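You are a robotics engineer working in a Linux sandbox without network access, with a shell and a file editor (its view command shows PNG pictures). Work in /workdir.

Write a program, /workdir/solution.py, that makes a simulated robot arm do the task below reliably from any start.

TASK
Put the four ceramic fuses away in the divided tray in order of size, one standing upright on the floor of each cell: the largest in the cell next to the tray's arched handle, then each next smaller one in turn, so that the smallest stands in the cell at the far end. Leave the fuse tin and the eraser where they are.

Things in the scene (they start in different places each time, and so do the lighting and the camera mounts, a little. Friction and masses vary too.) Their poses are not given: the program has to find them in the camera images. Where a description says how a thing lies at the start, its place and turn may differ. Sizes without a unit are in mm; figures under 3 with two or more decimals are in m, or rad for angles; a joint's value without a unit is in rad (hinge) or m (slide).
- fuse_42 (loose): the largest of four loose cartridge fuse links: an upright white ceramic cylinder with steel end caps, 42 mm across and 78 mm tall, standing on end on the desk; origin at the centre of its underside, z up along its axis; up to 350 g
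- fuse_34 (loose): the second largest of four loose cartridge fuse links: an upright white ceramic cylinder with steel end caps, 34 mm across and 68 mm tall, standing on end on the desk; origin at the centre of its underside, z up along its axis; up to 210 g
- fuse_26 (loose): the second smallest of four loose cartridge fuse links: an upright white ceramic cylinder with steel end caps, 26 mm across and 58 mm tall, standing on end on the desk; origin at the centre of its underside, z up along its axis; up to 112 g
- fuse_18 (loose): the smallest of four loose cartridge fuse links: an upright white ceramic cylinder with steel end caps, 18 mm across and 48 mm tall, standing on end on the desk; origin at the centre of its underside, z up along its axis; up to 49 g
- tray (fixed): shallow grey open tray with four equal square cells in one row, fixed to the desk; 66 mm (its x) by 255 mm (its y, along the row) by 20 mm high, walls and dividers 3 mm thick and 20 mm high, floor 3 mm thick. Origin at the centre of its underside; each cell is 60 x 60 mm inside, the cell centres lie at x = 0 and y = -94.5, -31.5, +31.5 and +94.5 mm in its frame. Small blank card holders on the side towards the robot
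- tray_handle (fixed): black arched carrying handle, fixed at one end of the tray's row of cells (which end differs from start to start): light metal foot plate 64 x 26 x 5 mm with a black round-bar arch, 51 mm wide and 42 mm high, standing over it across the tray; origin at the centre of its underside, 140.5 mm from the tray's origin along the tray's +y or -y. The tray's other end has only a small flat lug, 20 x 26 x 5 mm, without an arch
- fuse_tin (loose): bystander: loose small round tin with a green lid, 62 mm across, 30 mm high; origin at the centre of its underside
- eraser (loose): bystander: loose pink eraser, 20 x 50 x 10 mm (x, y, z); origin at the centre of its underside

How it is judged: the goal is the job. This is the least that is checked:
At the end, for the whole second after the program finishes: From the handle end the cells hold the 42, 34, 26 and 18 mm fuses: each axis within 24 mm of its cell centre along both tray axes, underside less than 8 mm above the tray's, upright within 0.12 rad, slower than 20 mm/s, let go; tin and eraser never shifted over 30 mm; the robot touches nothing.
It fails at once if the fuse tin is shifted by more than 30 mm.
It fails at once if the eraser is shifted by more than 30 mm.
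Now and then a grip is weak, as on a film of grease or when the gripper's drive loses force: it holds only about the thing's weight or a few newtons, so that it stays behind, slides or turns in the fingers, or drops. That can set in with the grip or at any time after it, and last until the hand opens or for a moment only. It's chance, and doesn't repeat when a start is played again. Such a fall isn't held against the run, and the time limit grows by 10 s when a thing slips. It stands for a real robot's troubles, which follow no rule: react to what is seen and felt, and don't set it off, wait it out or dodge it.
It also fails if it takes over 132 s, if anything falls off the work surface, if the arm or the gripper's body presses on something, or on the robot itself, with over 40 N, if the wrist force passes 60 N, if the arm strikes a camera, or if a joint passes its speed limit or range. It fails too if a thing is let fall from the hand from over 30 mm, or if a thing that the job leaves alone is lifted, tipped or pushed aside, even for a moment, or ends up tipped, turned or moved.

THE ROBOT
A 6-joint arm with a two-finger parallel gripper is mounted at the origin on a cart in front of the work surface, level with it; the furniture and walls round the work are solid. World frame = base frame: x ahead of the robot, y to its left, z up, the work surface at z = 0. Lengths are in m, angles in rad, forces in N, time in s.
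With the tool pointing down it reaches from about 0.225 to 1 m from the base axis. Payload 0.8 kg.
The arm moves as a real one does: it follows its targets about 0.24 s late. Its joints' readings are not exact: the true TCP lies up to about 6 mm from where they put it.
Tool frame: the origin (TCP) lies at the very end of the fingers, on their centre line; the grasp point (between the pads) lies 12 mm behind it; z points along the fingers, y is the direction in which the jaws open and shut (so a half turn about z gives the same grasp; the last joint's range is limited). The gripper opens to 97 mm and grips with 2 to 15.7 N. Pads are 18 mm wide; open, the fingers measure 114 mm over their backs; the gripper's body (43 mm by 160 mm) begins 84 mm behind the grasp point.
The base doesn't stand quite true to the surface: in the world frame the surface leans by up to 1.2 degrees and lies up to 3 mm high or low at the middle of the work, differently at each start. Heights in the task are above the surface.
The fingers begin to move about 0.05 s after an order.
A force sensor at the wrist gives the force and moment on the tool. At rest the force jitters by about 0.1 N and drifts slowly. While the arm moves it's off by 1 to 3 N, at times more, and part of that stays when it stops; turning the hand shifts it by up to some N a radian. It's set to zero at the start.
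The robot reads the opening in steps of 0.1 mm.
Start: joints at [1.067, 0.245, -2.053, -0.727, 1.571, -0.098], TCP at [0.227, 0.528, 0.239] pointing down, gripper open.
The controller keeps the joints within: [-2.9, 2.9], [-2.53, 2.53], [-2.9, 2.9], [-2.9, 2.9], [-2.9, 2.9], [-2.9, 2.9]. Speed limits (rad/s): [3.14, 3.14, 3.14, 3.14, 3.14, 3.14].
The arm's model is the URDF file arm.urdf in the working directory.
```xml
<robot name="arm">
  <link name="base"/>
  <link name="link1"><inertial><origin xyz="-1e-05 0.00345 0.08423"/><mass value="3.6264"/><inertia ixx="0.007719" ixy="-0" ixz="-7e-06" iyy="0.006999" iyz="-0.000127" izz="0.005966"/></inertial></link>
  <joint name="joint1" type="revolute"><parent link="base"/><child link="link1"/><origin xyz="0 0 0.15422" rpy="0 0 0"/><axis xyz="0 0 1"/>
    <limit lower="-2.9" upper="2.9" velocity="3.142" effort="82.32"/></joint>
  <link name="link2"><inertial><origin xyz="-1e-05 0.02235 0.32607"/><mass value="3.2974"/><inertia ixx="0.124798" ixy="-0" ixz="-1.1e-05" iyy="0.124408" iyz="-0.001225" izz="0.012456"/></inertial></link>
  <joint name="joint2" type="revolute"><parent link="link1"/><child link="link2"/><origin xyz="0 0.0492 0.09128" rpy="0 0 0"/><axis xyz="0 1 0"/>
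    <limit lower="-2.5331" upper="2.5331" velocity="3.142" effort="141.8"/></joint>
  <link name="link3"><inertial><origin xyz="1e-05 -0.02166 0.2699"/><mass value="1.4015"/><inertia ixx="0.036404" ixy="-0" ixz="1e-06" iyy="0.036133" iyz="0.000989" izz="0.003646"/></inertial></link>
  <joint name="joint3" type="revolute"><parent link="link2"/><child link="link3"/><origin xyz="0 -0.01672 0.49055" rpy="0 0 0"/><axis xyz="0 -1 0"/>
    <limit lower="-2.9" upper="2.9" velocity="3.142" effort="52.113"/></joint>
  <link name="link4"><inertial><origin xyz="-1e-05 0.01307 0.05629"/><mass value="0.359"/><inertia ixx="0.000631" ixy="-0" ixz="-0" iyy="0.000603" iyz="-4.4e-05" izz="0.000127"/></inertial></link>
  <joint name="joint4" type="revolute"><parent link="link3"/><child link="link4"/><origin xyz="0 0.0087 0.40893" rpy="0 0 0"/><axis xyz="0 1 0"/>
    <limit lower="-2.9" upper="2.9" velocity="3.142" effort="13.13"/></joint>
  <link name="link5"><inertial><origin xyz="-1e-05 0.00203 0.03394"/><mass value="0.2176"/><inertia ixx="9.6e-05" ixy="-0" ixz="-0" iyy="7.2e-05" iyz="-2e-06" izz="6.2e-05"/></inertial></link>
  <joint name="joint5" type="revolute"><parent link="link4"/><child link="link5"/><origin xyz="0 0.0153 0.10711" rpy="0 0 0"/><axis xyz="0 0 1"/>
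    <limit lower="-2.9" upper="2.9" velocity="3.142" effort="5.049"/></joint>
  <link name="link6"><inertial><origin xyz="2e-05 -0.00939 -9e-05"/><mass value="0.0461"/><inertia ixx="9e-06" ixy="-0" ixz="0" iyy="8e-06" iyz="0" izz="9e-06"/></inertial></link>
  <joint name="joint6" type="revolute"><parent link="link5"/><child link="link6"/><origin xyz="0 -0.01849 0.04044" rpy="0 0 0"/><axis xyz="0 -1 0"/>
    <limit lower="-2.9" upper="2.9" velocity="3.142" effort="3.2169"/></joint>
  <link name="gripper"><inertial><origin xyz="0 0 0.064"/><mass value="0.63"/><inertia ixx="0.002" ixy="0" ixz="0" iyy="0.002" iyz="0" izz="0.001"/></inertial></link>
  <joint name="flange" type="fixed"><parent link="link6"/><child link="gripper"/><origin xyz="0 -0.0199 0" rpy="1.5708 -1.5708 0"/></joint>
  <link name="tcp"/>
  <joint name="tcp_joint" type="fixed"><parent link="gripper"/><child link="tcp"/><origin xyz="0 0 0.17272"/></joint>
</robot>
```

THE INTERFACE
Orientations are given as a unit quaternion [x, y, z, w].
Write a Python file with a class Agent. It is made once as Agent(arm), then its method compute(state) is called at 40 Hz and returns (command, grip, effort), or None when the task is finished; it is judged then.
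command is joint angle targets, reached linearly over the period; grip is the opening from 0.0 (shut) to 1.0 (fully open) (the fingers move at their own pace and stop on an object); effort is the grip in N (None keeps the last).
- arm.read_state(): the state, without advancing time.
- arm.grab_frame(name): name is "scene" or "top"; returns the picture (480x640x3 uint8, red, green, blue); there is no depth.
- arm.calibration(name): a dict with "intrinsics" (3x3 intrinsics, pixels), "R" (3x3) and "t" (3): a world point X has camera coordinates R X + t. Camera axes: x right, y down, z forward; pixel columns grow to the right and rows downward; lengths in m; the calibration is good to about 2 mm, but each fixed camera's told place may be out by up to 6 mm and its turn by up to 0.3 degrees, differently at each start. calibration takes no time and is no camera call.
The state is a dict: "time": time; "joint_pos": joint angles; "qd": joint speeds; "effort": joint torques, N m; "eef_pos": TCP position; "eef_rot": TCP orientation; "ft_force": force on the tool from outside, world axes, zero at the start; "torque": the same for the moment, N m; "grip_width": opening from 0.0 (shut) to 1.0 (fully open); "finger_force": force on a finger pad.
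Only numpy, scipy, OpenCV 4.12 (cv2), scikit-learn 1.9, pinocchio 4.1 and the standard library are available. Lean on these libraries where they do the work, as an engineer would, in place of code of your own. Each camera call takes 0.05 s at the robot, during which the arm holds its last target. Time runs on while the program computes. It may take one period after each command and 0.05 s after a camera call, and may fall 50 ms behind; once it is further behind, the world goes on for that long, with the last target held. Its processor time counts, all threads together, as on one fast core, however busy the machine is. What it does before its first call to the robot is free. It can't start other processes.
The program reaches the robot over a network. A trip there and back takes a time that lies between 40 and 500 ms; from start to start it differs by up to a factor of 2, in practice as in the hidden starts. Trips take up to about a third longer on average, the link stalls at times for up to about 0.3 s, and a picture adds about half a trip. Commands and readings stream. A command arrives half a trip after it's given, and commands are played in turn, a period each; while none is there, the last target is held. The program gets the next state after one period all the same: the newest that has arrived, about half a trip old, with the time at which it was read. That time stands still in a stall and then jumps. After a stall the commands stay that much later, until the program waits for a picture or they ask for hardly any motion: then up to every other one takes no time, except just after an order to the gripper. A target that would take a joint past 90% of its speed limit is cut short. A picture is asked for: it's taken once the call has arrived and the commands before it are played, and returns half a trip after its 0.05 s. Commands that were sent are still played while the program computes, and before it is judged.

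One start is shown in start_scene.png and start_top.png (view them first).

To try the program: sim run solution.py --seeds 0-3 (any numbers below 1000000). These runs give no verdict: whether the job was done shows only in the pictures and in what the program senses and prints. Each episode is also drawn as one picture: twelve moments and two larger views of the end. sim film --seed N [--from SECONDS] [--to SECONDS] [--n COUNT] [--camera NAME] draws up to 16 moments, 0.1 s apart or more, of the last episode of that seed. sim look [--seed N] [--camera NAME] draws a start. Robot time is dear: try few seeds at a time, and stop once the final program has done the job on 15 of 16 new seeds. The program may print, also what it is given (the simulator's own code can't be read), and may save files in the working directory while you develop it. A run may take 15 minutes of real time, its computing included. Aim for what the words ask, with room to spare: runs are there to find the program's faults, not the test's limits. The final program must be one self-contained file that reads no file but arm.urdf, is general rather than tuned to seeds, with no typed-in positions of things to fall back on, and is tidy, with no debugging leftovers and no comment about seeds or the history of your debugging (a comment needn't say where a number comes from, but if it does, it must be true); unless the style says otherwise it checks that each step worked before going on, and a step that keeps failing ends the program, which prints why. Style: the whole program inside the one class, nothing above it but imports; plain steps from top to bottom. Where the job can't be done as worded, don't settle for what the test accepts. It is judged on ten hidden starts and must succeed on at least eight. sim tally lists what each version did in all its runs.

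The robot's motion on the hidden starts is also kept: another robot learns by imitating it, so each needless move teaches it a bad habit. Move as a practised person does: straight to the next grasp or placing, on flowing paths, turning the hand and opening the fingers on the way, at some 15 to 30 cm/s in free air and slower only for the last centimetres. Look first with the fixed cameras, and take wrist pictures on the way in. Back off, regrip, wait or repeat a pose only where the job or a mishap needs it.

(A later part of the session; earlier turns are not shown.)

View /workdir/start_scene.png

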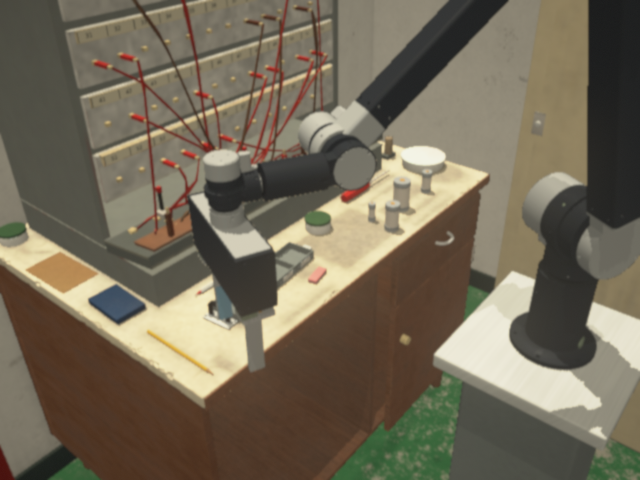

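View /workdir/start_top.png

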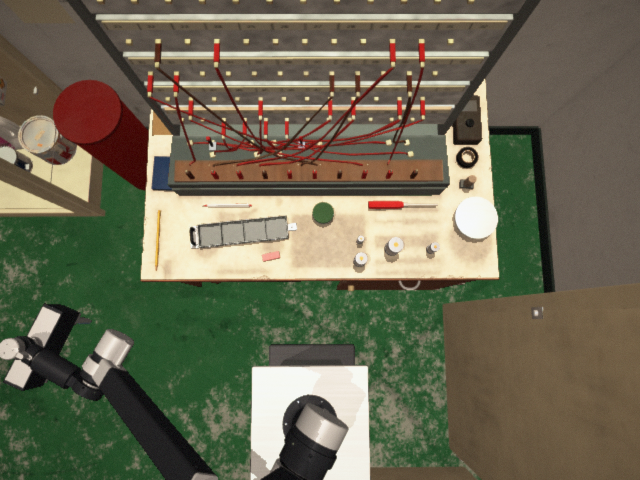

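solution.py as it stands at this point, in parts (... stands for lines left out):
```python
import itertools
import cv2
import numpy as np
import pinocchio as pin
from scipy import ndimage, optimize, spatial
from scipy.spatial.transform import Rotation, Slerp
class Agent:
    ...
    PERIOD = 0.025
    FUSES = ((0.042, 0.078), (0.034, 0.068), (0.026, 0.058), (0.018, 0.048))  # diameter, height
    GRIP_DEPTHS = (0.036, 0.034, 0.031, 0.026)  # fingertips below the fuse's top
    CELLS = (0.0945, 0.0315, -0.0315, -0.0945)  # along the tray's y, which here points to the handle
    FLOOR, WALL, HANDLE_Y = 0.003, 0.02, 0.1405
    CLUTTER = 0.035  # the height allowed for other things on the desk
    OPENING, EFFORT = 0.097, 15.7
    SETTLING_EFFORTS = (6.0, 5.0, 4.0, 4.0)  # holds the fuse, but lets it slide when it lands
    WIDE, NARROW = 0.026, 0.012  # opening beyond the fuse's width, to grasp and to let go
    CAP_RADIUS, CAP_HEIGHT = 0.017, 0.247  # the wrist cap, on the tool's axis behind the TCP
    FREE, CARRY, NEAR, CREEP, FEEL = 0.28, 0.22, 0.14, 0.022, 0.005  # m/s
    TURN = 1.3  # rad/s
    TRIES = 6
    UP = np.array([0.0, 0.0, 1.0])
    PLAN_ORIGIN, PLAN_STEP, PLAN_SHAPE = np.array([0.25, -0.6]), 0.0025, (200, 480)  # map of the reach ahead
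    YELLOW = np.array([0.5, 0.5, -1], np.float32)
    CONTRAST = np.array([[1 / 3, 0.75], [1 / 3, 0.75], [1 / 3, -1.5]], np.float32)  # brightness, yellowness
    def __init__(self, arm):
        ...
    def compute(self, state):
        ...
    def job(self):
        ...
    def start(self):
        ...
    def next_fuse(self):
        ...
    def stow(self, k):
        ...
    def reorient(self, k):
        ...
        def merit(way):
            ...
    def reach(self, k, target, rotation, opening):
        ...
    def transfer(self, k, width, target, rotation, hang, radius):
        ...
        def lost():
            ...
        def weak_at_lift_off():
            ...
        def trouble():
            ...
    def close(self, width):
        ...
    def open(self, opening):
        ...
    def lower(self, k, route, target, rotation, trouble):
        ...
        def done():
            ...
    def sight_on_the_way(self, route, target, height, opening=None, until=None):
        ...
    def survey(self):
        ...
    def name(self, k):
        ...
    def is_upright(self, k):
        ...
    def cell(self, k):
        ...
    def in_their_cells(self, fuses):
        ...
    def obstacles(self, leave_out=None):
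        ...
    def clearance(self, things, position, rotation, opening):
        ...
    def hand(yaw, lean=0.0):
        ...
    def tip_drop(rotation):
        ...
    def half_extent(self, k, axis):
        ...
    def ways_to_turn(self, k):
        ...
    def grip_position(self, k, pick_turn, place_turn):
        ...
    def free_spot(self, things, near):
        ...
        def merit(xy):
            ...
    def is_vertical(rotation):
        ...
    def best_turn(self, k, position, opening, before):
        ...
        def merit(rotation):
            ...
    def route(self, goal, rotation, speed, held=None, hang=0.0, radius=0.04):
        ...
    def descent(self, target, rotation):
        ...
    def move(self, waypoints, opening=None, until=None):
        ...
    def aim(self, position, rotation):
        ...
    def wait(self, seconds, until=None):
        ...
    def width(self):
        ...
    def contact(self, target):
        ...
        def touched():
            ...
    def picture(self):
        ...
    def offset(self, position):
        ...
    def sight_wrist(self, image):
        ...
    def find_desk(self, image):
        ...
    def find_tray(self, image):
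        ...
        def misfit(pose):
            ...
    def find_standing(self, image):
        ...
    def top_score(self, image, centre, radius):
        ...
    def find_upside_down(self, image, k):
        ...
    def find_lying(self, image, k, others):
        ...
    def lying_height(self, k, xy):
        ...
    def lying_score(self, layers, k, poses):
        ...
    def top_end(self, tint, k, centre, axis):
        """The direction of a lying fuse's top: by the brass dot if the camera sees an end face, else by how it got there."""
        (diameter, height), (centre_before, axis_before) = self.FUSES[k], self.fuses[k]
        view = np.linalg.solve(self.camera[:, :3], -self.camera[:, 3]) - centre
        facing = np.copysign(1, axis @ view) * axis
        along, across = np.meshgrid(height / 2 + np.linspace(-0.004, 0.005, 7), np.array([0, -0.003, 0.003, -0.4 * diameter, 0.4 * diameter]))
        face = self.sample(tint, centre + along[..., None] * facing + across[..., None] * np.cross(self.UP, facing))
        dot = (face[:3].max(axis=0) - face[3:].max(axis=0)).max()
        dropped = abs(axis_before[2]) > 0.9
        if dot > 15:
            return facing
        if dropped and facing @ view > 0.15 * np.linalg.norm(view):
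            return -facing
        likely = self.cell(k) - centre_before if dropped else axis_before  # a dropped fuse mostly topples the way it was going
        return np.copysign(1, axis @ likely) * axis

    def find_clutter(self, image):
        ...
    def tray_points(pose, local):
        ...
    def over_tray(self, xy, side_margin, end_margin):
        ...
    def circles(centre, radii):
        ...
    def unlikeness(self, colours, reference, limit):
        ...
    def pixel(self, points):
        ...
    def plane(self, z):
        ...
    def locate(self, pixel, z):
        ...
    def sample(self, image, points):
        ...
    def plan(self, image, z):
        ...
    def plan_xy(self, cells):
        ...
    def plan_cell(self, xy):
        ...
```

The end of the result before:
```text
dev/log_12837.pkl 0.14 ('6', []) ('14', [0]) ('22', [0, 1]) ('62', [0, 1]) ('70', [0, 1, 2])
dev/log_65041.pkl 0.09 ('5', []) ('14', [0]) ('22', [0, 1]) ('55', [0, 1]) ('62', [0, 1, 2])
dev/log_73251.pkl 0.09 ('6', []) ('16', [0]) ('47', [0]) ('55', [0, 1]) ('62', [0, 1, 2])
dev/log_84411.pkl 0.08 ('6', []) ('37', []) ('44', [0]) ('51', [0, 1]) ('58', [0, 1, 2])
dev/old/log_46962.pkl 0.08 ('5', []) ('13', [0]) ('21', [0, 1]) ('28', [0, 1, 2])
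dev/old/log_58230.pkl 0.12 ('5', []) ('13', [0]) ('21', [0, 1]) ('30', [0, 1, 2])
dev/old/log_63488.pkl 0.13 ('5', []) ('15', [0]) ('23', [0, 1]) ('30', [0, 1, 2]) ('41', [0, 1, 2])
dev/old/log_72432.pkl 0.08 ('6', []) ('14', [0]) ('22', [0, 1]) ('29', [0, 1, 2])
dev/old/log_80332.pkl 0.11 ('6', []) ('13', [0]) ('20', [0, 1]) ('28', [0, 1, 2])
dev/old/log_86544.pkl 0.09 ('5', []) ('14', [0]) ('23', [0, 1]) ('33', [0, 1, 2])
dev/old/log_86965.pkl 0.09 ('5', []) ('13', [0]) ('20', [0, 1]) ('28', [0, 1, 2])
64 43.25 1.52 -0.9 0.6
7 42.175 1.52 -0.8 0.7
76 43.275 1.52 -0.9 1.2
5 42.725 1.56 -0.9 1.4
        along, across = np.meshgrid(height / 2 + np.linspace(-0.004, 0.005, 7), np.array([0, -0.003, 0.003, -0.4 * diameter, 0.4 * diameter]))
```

```bash
cd /workdir; python - <<'E'
s=open('solution.py').read()
s=s.replace("np.array([0, -0.003, 0.003, -0.4 * diameter, 0.4 * diameter]))","[0, -0.003, 0.003, -0.4 * diameter, 0.4 * diameter])")
open('solution.py','w').write(s)
E
sed -n '/^        for i, pose in enumerate(path)/,/def find_desk/p' solution.py; sim run solution.py --seeds 1000-1003; sim run solution.py --seeds 1004-1007
```

```text
        for i, pose in enumerate(path):
            if opening is not None and i * self.PERIOD > min(times[1] + 0.3, times[-1] / 2):
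                self.opening = opening
            self.aim(pose[:3], Rotation.from_quat(pose[3:]))
            yield
            if until and until():
                return True
        return False

    def aim(self, position, rotation):
        """Set the joint targets for a TCP pose."""
        goal = pin.SE3(rotation.as_matrix(), position + self.offset(position))
        joints = self.joints.copy()
        for _ in range(3):
            jacobian = pin.computeFrameJacobian(self.model, self.data, joints, self.tcp)
            pin.framesForwardKinematics(self.model, self.data, joints)
            error = pin.log6(self.data.oMf[self.tcp].actInv(goal)).vector
            joints += np.linalg.solve(jacobian.T @ jacobian + 1e-6 * np.eye(6), jacobian.T @ error)
        if abs(joints - self.joints).max() > 0.15 or (abs(joints) > self.model.upperPositionLimit).any():
            raise RuntimeError("the arm cannot follow the path")
        self.sinking = position[2] <= self.position[2]
        self.joints, self.position, self.rotation = joints, position, rotation

    def wait(self, seconds, until=None):
        for _ in range(round(seconds / self.PERIOD)):
            if until and until():
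                return True
            yield
        return False

    def width(self):
        return self.state["grip_width"] * self.OPENING

    def contact(self, target):
        """A test, to be called each period, for a fresh upward push on the hand as it comes down on the target."""
        forces = []

        def touched():
            forces.append(self.state["ft_force"][2])
            near = np.linalg.norm((self.position - target)[:2]) < 0.005 and self.state["eef_pos"][2] < target[2] + 0.028
            return self.sinking and near and min(forces[-2:]) > np.median(forces[-32:]) + 3.5

        return touched

    # ---- Seeing

    def picture(self):
        image = self.arm.grab_frame("top").astype(np.float32)
        self.state = self.arm.read_state()
        return image

    def offset(self, position):
        """From where the camera sees a point to where the arm has it."""
        return np.r_[np.r_[1, position[:2]] @ self.offset_fit, 0]

    def sight_wrist(self, image):
        """Find the wrist cap in the picture just taken and refit the offset as a plane over the desk."""
        joints = self.state["joint_pos"] - 0.06 * self.state["qd"]  # the picture is a little older than the state
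        pin.framesForwardKinematics(self.model, self.data, joints)
        cap = self.data.oMf[self.tcp].act(-self.CAP_HEIGHT * self.UP)
        rings = self.circles(cap, self.CAP_RADIUS + np.array([-0.005, -0.002, 0.0005, 0.002]))
        shift = np.zeros(3)
        for step, count in ((0.002, 10), (0.0005, 4)):
            shifts = shift + step * np.mgrid[-count:count + 1, -count:count + 1, 0:1].reshape(3, -1).T
            colours = self.sample(image, shifts[:, None, None] + rings)
            scores = self.unlikeness(colours, np.median(colours[:, :1], axis=2, keepdims=True), 30) @ [-0.5, -1, 0.5, 0.5]
            shift = shifts[scores.argmax()]
        if scores.max() < 9:
            return
        self.sightings.append(np.r_[cap[:2], -shift[:2]])
        places, offsets = np.hsplit(np.array(self.sightings), 2)
        terms = np.c_[np.ones(len(places)), places]
        before = self.offset(self.position)
        self.offset_fit = np.linalg.solve(terms.T @ terms + np.diag([0, 0.01, 0.01]), terms.T @ offsets)
        self.position = self.position + before - self.offset(self.position)

    def find_desk(self, image):
seed 1000: ran (38.73 s, 0.32 s of it while the program computed)
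  peaks (forces smoothed over 0.04 s; joint_speed as a share of its limit): {'wrist_N': 11.68, 'joint_speed': 0.22}
  printed:
    The grip on the 18 mm fuse is weak: gripping it anew.
    All four fuses stand in their cells.
seed 1001: ran (36.28 s, 0.16 s of it while the program computed)
  peaks (forces smoothed over 0.04 s; joint_speed as a share of its limit): {'wrist_N': 11.59, 'joint_speed': 0.32}
  printed:
    All four fuses stand in their cells.
seed 1002: ran (34.92 s, 0.32 s of it while the program computed)
  peaks (forces smoothed over 0.04 s; joint_speed as a share of its limit): {'wrist_N': 12.45, 'joint_speed': 0.31}
  printed:
    All four fuses stand in their cells.
seed 1003: ran (35.12 s, 0.21 s of it while the program computed)
  peaks (forces smoothed over 0.04 s; joint_speed as a share of its limit): {'wrist_N': 11.81, 'joint_speed': 0.25}
  printed:
    The grip on the 42 mm fuse is weak: gripping it anew.
    All four fuses stand in their cells.
seed 1000 drawn, picture: /workdir/pics/film_33_1000.png
seed 1001 drawn, picture: /workdir/pics/film_33_1001.png
seed 1002 drawn, picture: /workdir/pics/film_33_1002.png
seed 1003 drawn, picture: /workdir/pics/film_33_1003.png
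4 run
seed 1004: ran (35.69 s, 0.11 s of it while the program computed)
  peaks (forces smoothed over 0.04 s; joint_speed as a share of its limit): {'wrist_N': 10.1, 'joint_speed': 0.26}
  printed:
    All four fuses stand in their cells.
seed 1005: ran (37.85 s, 0.18 s of it while the program computed)
  peaks (forces smoothed over 0.04 s; joint_speed as a share of its limit): {'wrist_N': 11.9, 'joint_speed': 0.31}
  printed:
    The grip on the 34 mm fuse is weak: gripping it anew.
    All four fuses stand in their cells.
seed 1006: ran (35.87 s, 0.23 s of it while the program computed)
  peaks (forces smoothed over 0.04 s; joint_speed as a share of its limit): {'wrist_N': 12.31, 'joint_speed': 0.23}
  printed:
    All four fuses stand in their cells.
seed 1007: ran (37.98 s, 0.16 s of it while the program computed)
  peaks (forces smoothed over 0.04 s; joint_speed as a share of its limit): {'wrist_N': 12.31, 'joint_speed': 0.23}
  printed:
    The grip on the 34 mm fuse is weak: gripping it anew.
    All four fuses stand in their cells.
seed 1004 drawn, picture: /workdir/pics/film_37_1004.png
seed 1005 drawn, picture: /workdir/pics/film_37_1005.png
seed 1006 drawn, picture: /workdir/pics/film_37_1006.png
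seed 1007 drawn, picture: /workdir/pics/film_37_1007.png
4 run
```

```bash
cd /workdir; sim run solution.py --seeds 1008-1011 | grep -v drawn; sim run solution.py --seeds 1012-1015 | grep -v drawn; python - <<'E'
import cv2,glob,numpy as np
o=[]
for s in range(1000,1016):
    im=cv2.imread(sorted(glob.glob(f'pics/film_*_{s}.png'))[-1]); t=cv2.resize(im[675+180:675+280,140:470],None,fx=1.9,fy=1.9,interpolation=cv2.INTER_CUBIC)
    c=im[675+150:675+340,730:1050]; t=np.hstack([t,c]); cv2.putText(t,str(s),(5,15),0,.5,(255,255,0),2); o.append(t)
cv2.imwrite('dev/z.png',np.vstack([np.hstack(o[i:i+2]) for i in range(0,16,2)]))
E
sim tally
```

View /workdir/dev/z.png

```text
seed 1008: ran (39.52 s, 0.15 s of it while the program computed)
  peaks (forces smoothed over 0.04 s; joint_speed as a share of its limit): {'wrist_N': 11.27, 'joint_speed': 0.23}
  printed:
    The grip on the 26 mm fuse is weak: gripping it anew.
    All four fuses stand in their cells.
seed 1009: ran (36.62 s, 0.23 s of it while the program computed)
  peaks (forces smoothed over 0.04 s; joint_speed as a share of its limit): {'wrist_N': 12.95, 'joint_speed': 0.3}
  printed:
    All four fuses stand in their cells.
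seed 1010: ran (35.22 s, 0.21 s of it while the program computed)
  peaks (forces smoothed over 0.04 s; joint_speed as a share of its limit): {'wrist_N': 13.25, 'joint_speed': 0.22}
  printed:
    All four fuses stand in their cells.
seed 1011: ran (39.04 s, 0.47 s of it while the program computed)
  peaks (forces smoothed over 0.04 s; joint_speed as a share of its limit): {'wrist_N': 12.27, 'joint_speed': 0.22}
  printed:
    The grip on the 26 mm fuse is weak: gripping it anew.
    The grip on the 18 mm fuse is weak: gripping it anew.
    All four fuses stand in their cells.
4 run
seed 1012: ran (38.02 s, 0.25 s of it while the program computed)
  peaks (forces smoothed over 0.04 s; joint_speed as a share of its limit): {'wrist_N': 11.32, 'joint_speed': 0.23}
  printed:
    All four fuses stand in their cells.
seed 1013: ran (35.8 s, 0.12 s of it while the program computed)
  peaks (forces smoothed over 0.04 s; joint_speed as a share of its limit): {'wrist_N': 12.83, 'joint_speed': 0.25}
  printed:
    The grip on the 34 mm fuse is weak: gripping it anew.
    All four fuses stand in their cells.
seed 1014: ran (38.39 s, 0.25 s of it while the program computed)
  peaks (forces smoothed over 0.04 s; joint_speed as a share of its limit): {'wrist_N': 12.57, 'joint_speed': 0.21}
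  printed:
    All four fuses stand in their cells.
seed 1015: ran (36.66 s, 0.1 s of it while the program computed)
  peaks (forces smoothed over 0.04 s; joint_speed as a share of its limit): {'wrist_N': 11.33, 'joint_speed': 0.23}
  printed:
    All four fuses stand in their cells.
4 run
version 1, dev/probe.py: 4 runs, on seeds 0-3; peak wrist force 0 N, highest fall 0 mm, largest shift of a thing to be left alone 0 mm
version 2, dev/logged.py: 2 runs, on seeds 0-1; peak wrist force 19 N, highest fall 0 mm, largest shift of a thing to be left alone 0 mm
version 3, dev/logged.py: 2 runs, on seeds 0-1; peak wrist force 34 N, highest fall 0 mm, largest shift of a thing to be left alone 0 mm
version 4, dev/logged.py: 6 runs, on seeds 2-7; peak wrist force 35 N, highest fall 0 mm, largest shift of a thing to be left alone 0 mm
version 5, dev/logged.py: 2 runs, on seeds 0-1; peak wrist force 60 N, highest fall 5 mm, largest shift of a thing to be left alone 0 mm
version 6, dev/logged.py: 5 runs, on seeds 1,4,8,11,23; peak wrist force 9 N, highest fall 598 mm, largest shift of a thing to be left alone 1 mm
version 7, dev/logged.py: 4 runs, on seeds 30-33; peak wrist force 48 N, highest fall 56 mm, largest shift of a thing to be left alone 0 mm
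version 8, dev/logged.py: 3 runs, on seeds 40-42; peak wrist force 37 N, highest fall 32 mm, largest shift of a thing to be left alone 0 mm
version 9, dev/logged.py: 1 runs, on seeds 43; peak wrist force 13 N, highest fall 32 mm, largest shift of a thing to be left alone 0 mm
version 10, solution.py as it stands: 16 runs, on seeds 1000-1015; peak wrist force 13 N, highest fall 0 mm, largest shift of a thing to be left alone 0 mm
```

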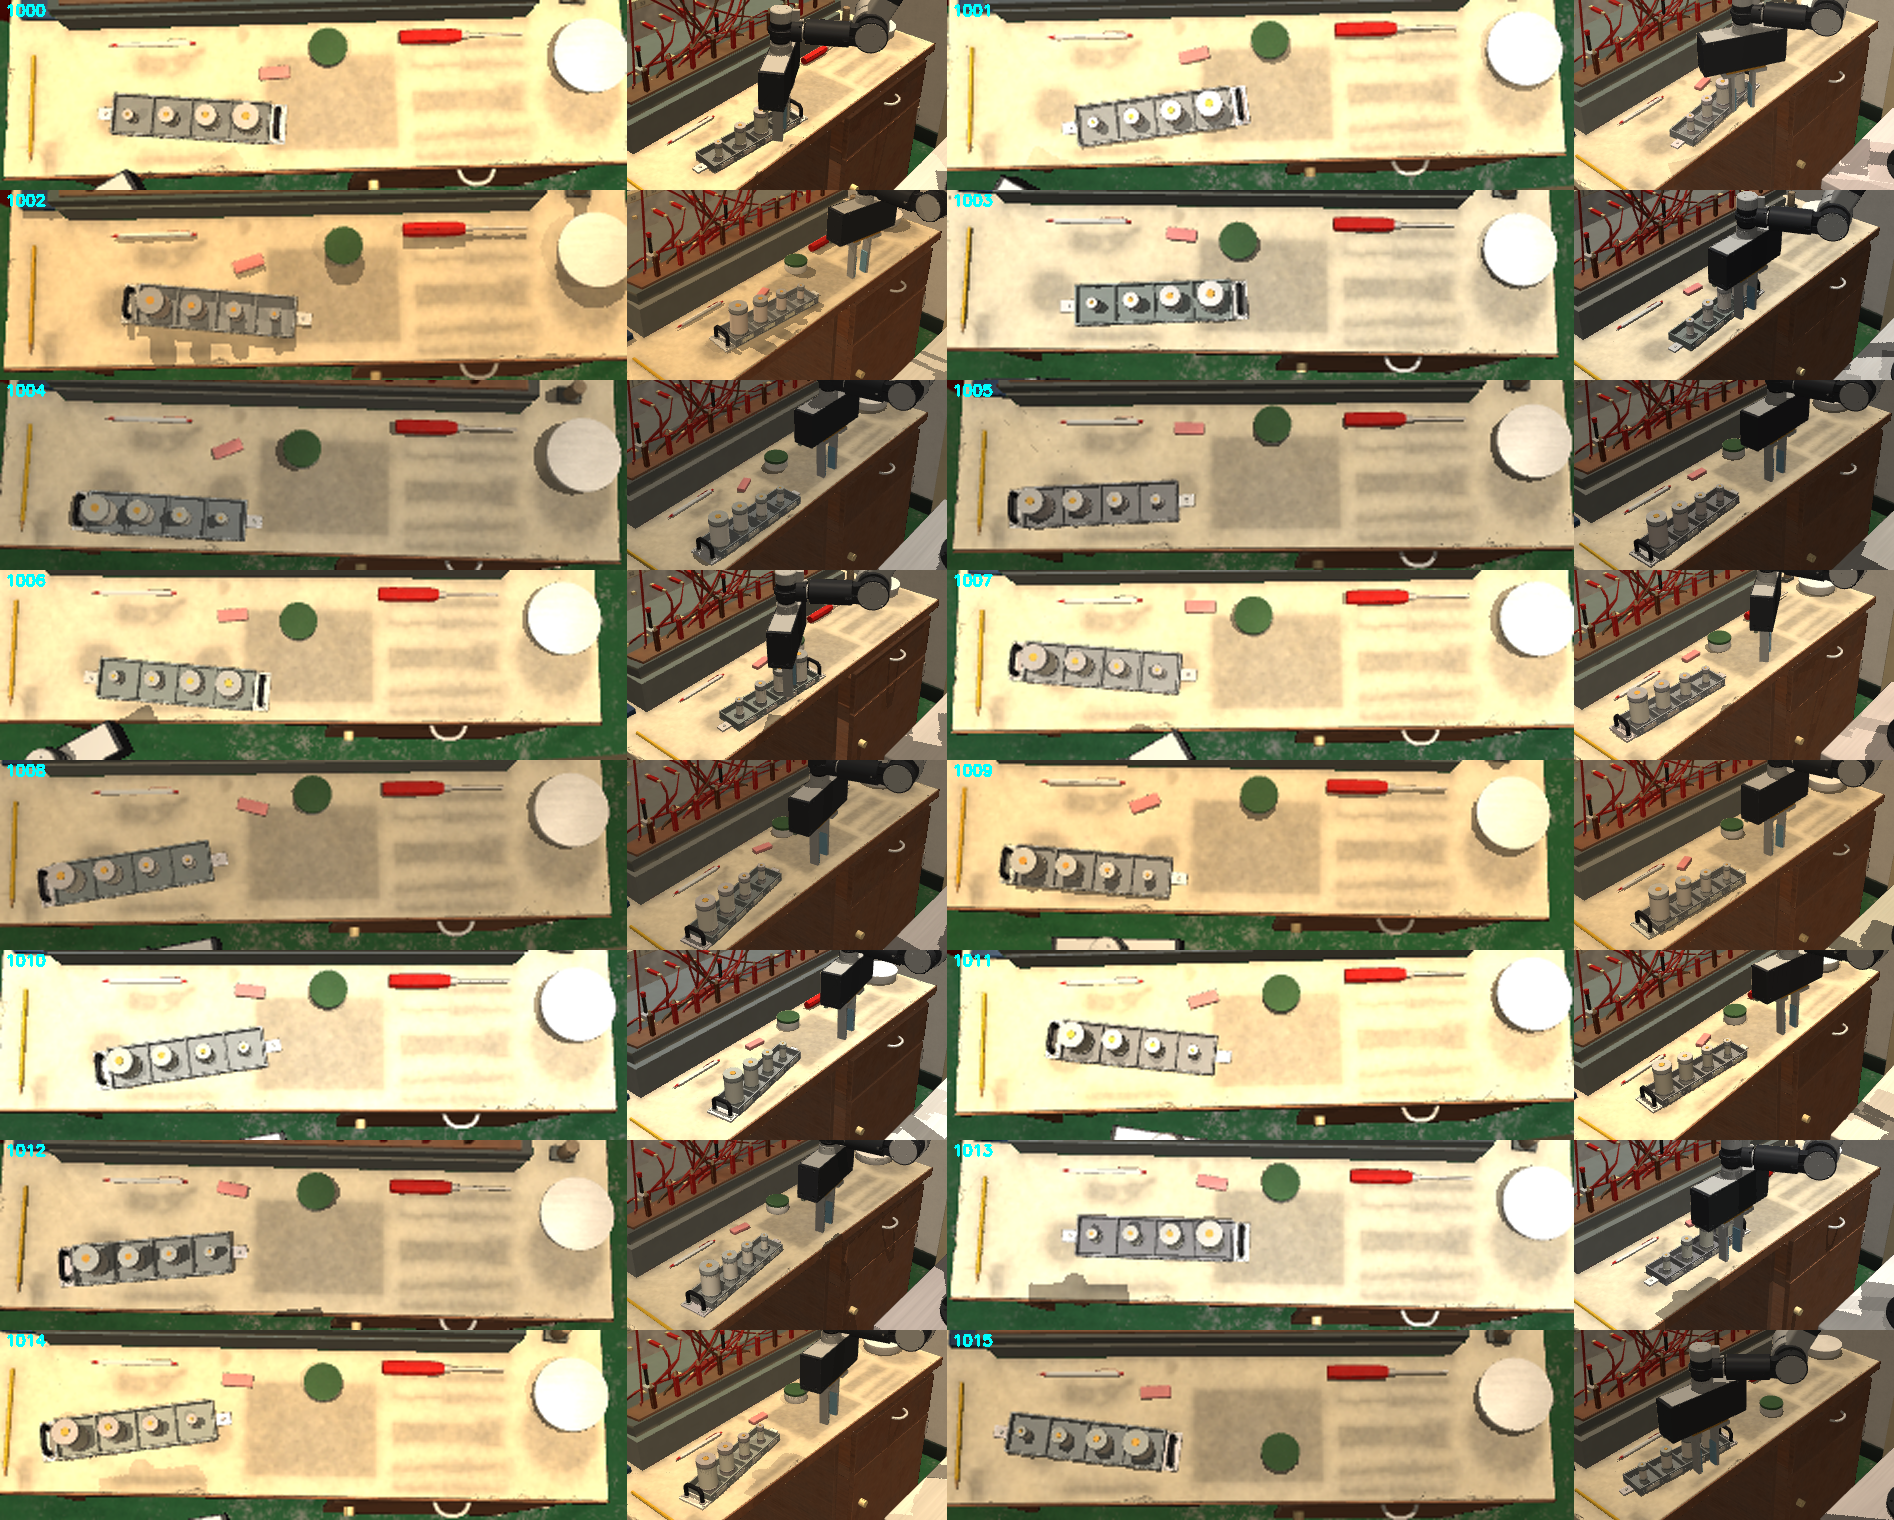

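```bash
cd /workdir; cat > dev/exp4.py <<'E'

_A0 = Agent
class Agent(_A0):
    def job(s):
        s.start(); rng=np.random.default_rng(int(s.tray[0]*1e5)); k=int(rng.integers(4)); t=rng.uniform(0,6.3)
        s.fuses[k]=(np.r_[s.fuses[k][0][:2],s.FUSES[k][0]/2],np.array([np.cos(t),np.sin(t),0]))
        cl=s.close; s.close=lambda w:(W.__setitem__(0,w),cl(w))[1]
        for n in range(3):
            if s.is_upright(k): break
            yield from s.reorient(k); yield from s.survey()
        pr('steps',n,'upright',s.is_upright(k),end=' | ')
E
OMP_NUM_THREADS=1 python dev/fake.py 0-19 dev/exp4.py 2>&1 | cut -c1-75; rm -rf __pycache__; grep -nE "seed|dbg|debug" solution.py; wc -l solution.py; sim tally | tail -1
```

```text
steps 2 upright True | 0 46.625 1.6 -0.7 1.3 [0.019 0.465 0.679] [0.038 0.0
steps 2 upright True | 1 46.775 1.52 -2.2 1.0 [0.019 0.298 0.477] [0.025 0.
steps 2 upright True | 2 47.45 1.6 -0.6 1.4 [0.015 0.278 0.514] [0.015 0.00
steps 2 upright True | 3 47.875 1.52 -0.9 1.0 [0.021 0.313 0.511] [0.022 0.
steps 2 upright True | 4 47.0 1.48 -0.9 1.0 [0.018 0.259 0.561] [0.03  0.01
steps 2 upright True | 5 46.4 1.6800000000000002 -1.8 1.7 [0.016 0.299 0.54
steps 2 upright True | 6 45.65 1.6400000000000001 -0.3 1.7 [0.019 0.325 0.5
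steps 2 upright True | 7 46.0 1.6 -2.1 -0.1 [0.02  0.348 0.619] [0.015 0.03
Stopped: the arm cannot follow the path
8 1.95 1.7599999999999998 -2.9 -0.1 [0.    0.    0.604] [0.023] 0.32
steps 2 upright True | 9 46.65 1.6 -0.6 1.3 [0.024 0.427 0.596] [0.02  0.03
steps 1 upright True | 10 24.85 1.56 -0.7 1.2 [0.019 0.025 0.691] [0.016] 0
steps 2 upright True | 11 47.025 1.6 -2.5 0.8 [0.025 0.418 0.612] [-0.002  
steps 2 upright True | 12 46.5 1.6800000000000002 -1.9 1.6 [0.024 0.38  0.8
steps 1 upright True | 13 23.775 1.56 -0.7 1.3 [0.014 0.015 0.685] [0.015] 
steps 2 upright True | 14 45.175 1.6400000000000001 -2.0 -0.0 [0.018 0.332 
steps 2 upright True | 15 48.025 1.6 -2.1 1.5 [0.019 0.331 0.628] [0.017 0.
steps 2 upright True | 16 46.325 1.6400000000000001 -0.5 1.5 [0.023 0.316 0
steps 2 upright True | 17 46.225 1.56 -0.7 1.2 [0.029 0.341 0.623] [0.025 0
steps 1 upright True | 18 24.325 1.52 -0.7 0.9 [0.018 0.027 0.562] [0.009] 
steps 2 upright True | 19 46.575 1.6400000000000001 -1.9 1.4 [0.018 0.278 0
705 solution.py
version 10, solution.py as it stands: 16 runs, on seeds 1000-1015; peak wrist force 13 N, highest fall 0 mm, largest shift of a thing to be left alone 0 mm
```

```bash
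cd /workdir; sed -i 's/^        for n in range(3):/        yield from s.survey()\n        for n in range(3):/' dev/exp4.py; OMP_NUM_THREADS=1 python dev/fake.py 0-39 dev/exp4.py 2>&1 | cut -c1-21 | grep -E "steps|Stop|Error" | sort | uniq -c; rm -rf __pycache__
```

```text
     10 steps 1 upright True 
      1 steps 2 upright False
     29 steps 2 upright True
```

```bash
cd /workdir; sed 's/yield from s.reorient(k); /yield from s.reorient(k); pr(k,s.fuses[k][0].round(3),s.fuses[k][1].round(1),end=";"); /' dev/exp4.py > dev/exp5.py; OMP_NUM_THREADS=1 python dev/fake.py 0-39 dev/exp5.py 2>&1 | grep False; rm -rf __pycache__
```

```text
0 [ 0.482 -0.237  0.021] [ 0. -1.  0.];0 [ 0.482 -0.237  0.021] [ 0. -1.  0.];0 [ 0.482 -0.237  0.021] [ 0. -1.  0.];steps 2 upright False | 24 70.075 1.48 -0.7 1.0 [0.294 0.313 0.443] [0.023 0.037 0.037] 0.19
```

```bash
cd /workdir; cat > dev/t11.py <<'E'
import sys,pickle; sys.path.insert(0,'.')
from solution import *
cal=pickle.load(open('dev/probe_1.pkl','rb'))['top_cal']; bad=0;n=0
for s in range(80):
  a=Agent(None); a.camera=cal["intrinsics"] @ np.c_[cal["R"], cal["t"]]
  im=cv2.imread(f'dev/top_{s}.png')[...,::-1].astype(np.float32); a.find_desk(im); a.find_tray(im); a.fuses=a.find_standing(im); a.find_clutter(im); F=dict(a.fuses)
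  for k in range(4):
    a.fuses={j:(F[j] if j>=k else (a.cell(j)+a.FUSES[j][1]/2*a.UP,a.UP)) for j in range(4)}
    th=a.obstacles(k); xy=a.free_spot(th,F[k][0]); r=[]
    for sg in (1,-1):
      a.fuses[k]=(np.r_[xy,a.FUSES[k][0]/2],np.array([0,sg,0.])); p,q,w,_=a.ways_to_turn(k)[-1]; r.append(round(1e3*a.clearance(th,a.grip_position(k,p,q),p,w+a.WIDE)))
    n+=1
    if min(r)<=5: bad+=1; print(s,k,xy.round(3),r,len(a.clutter))
print(bad,n)
E
OMP_NUM_THREADS=1 python dev/t11.py; rm -rf __pycache__
```

```text
3 0 [ 0.52  -0.352] [-3, 11] 400
8 0 [ 0.505 -0.135] [-4, 26] 424
14 0 [ 0.455 -0.38 ] [-5, 6] 413
17 0 [ 0.505 -0.355] [3, 11] 446
18 0 [ 0.515 -0.327] [-2, 22] 421
24 0 [ 0.482 -0.237] [21, 3] 398
36 0 [ 0.5   -0.335] [19, 4] 406
39 0 [ 0.505 -0.182] [-5, 26] 399
41 0 [ 0.512 -0.317] [5, 7] 411
43 0 [ 0.52 -0.32] [3, 26] 404
45 0 [ 0.458 -0.315] [28, -1] 421
64 1 [ 0.49  -0.237] [22, 1] 395
68 0 [ 0.47  -0.332] [3, 11] 405
69 0 [ 0.465 -0.355] [10, 1] 410
79 0 [ 0.51  -0.282] [5, 9] 391
15 320
```

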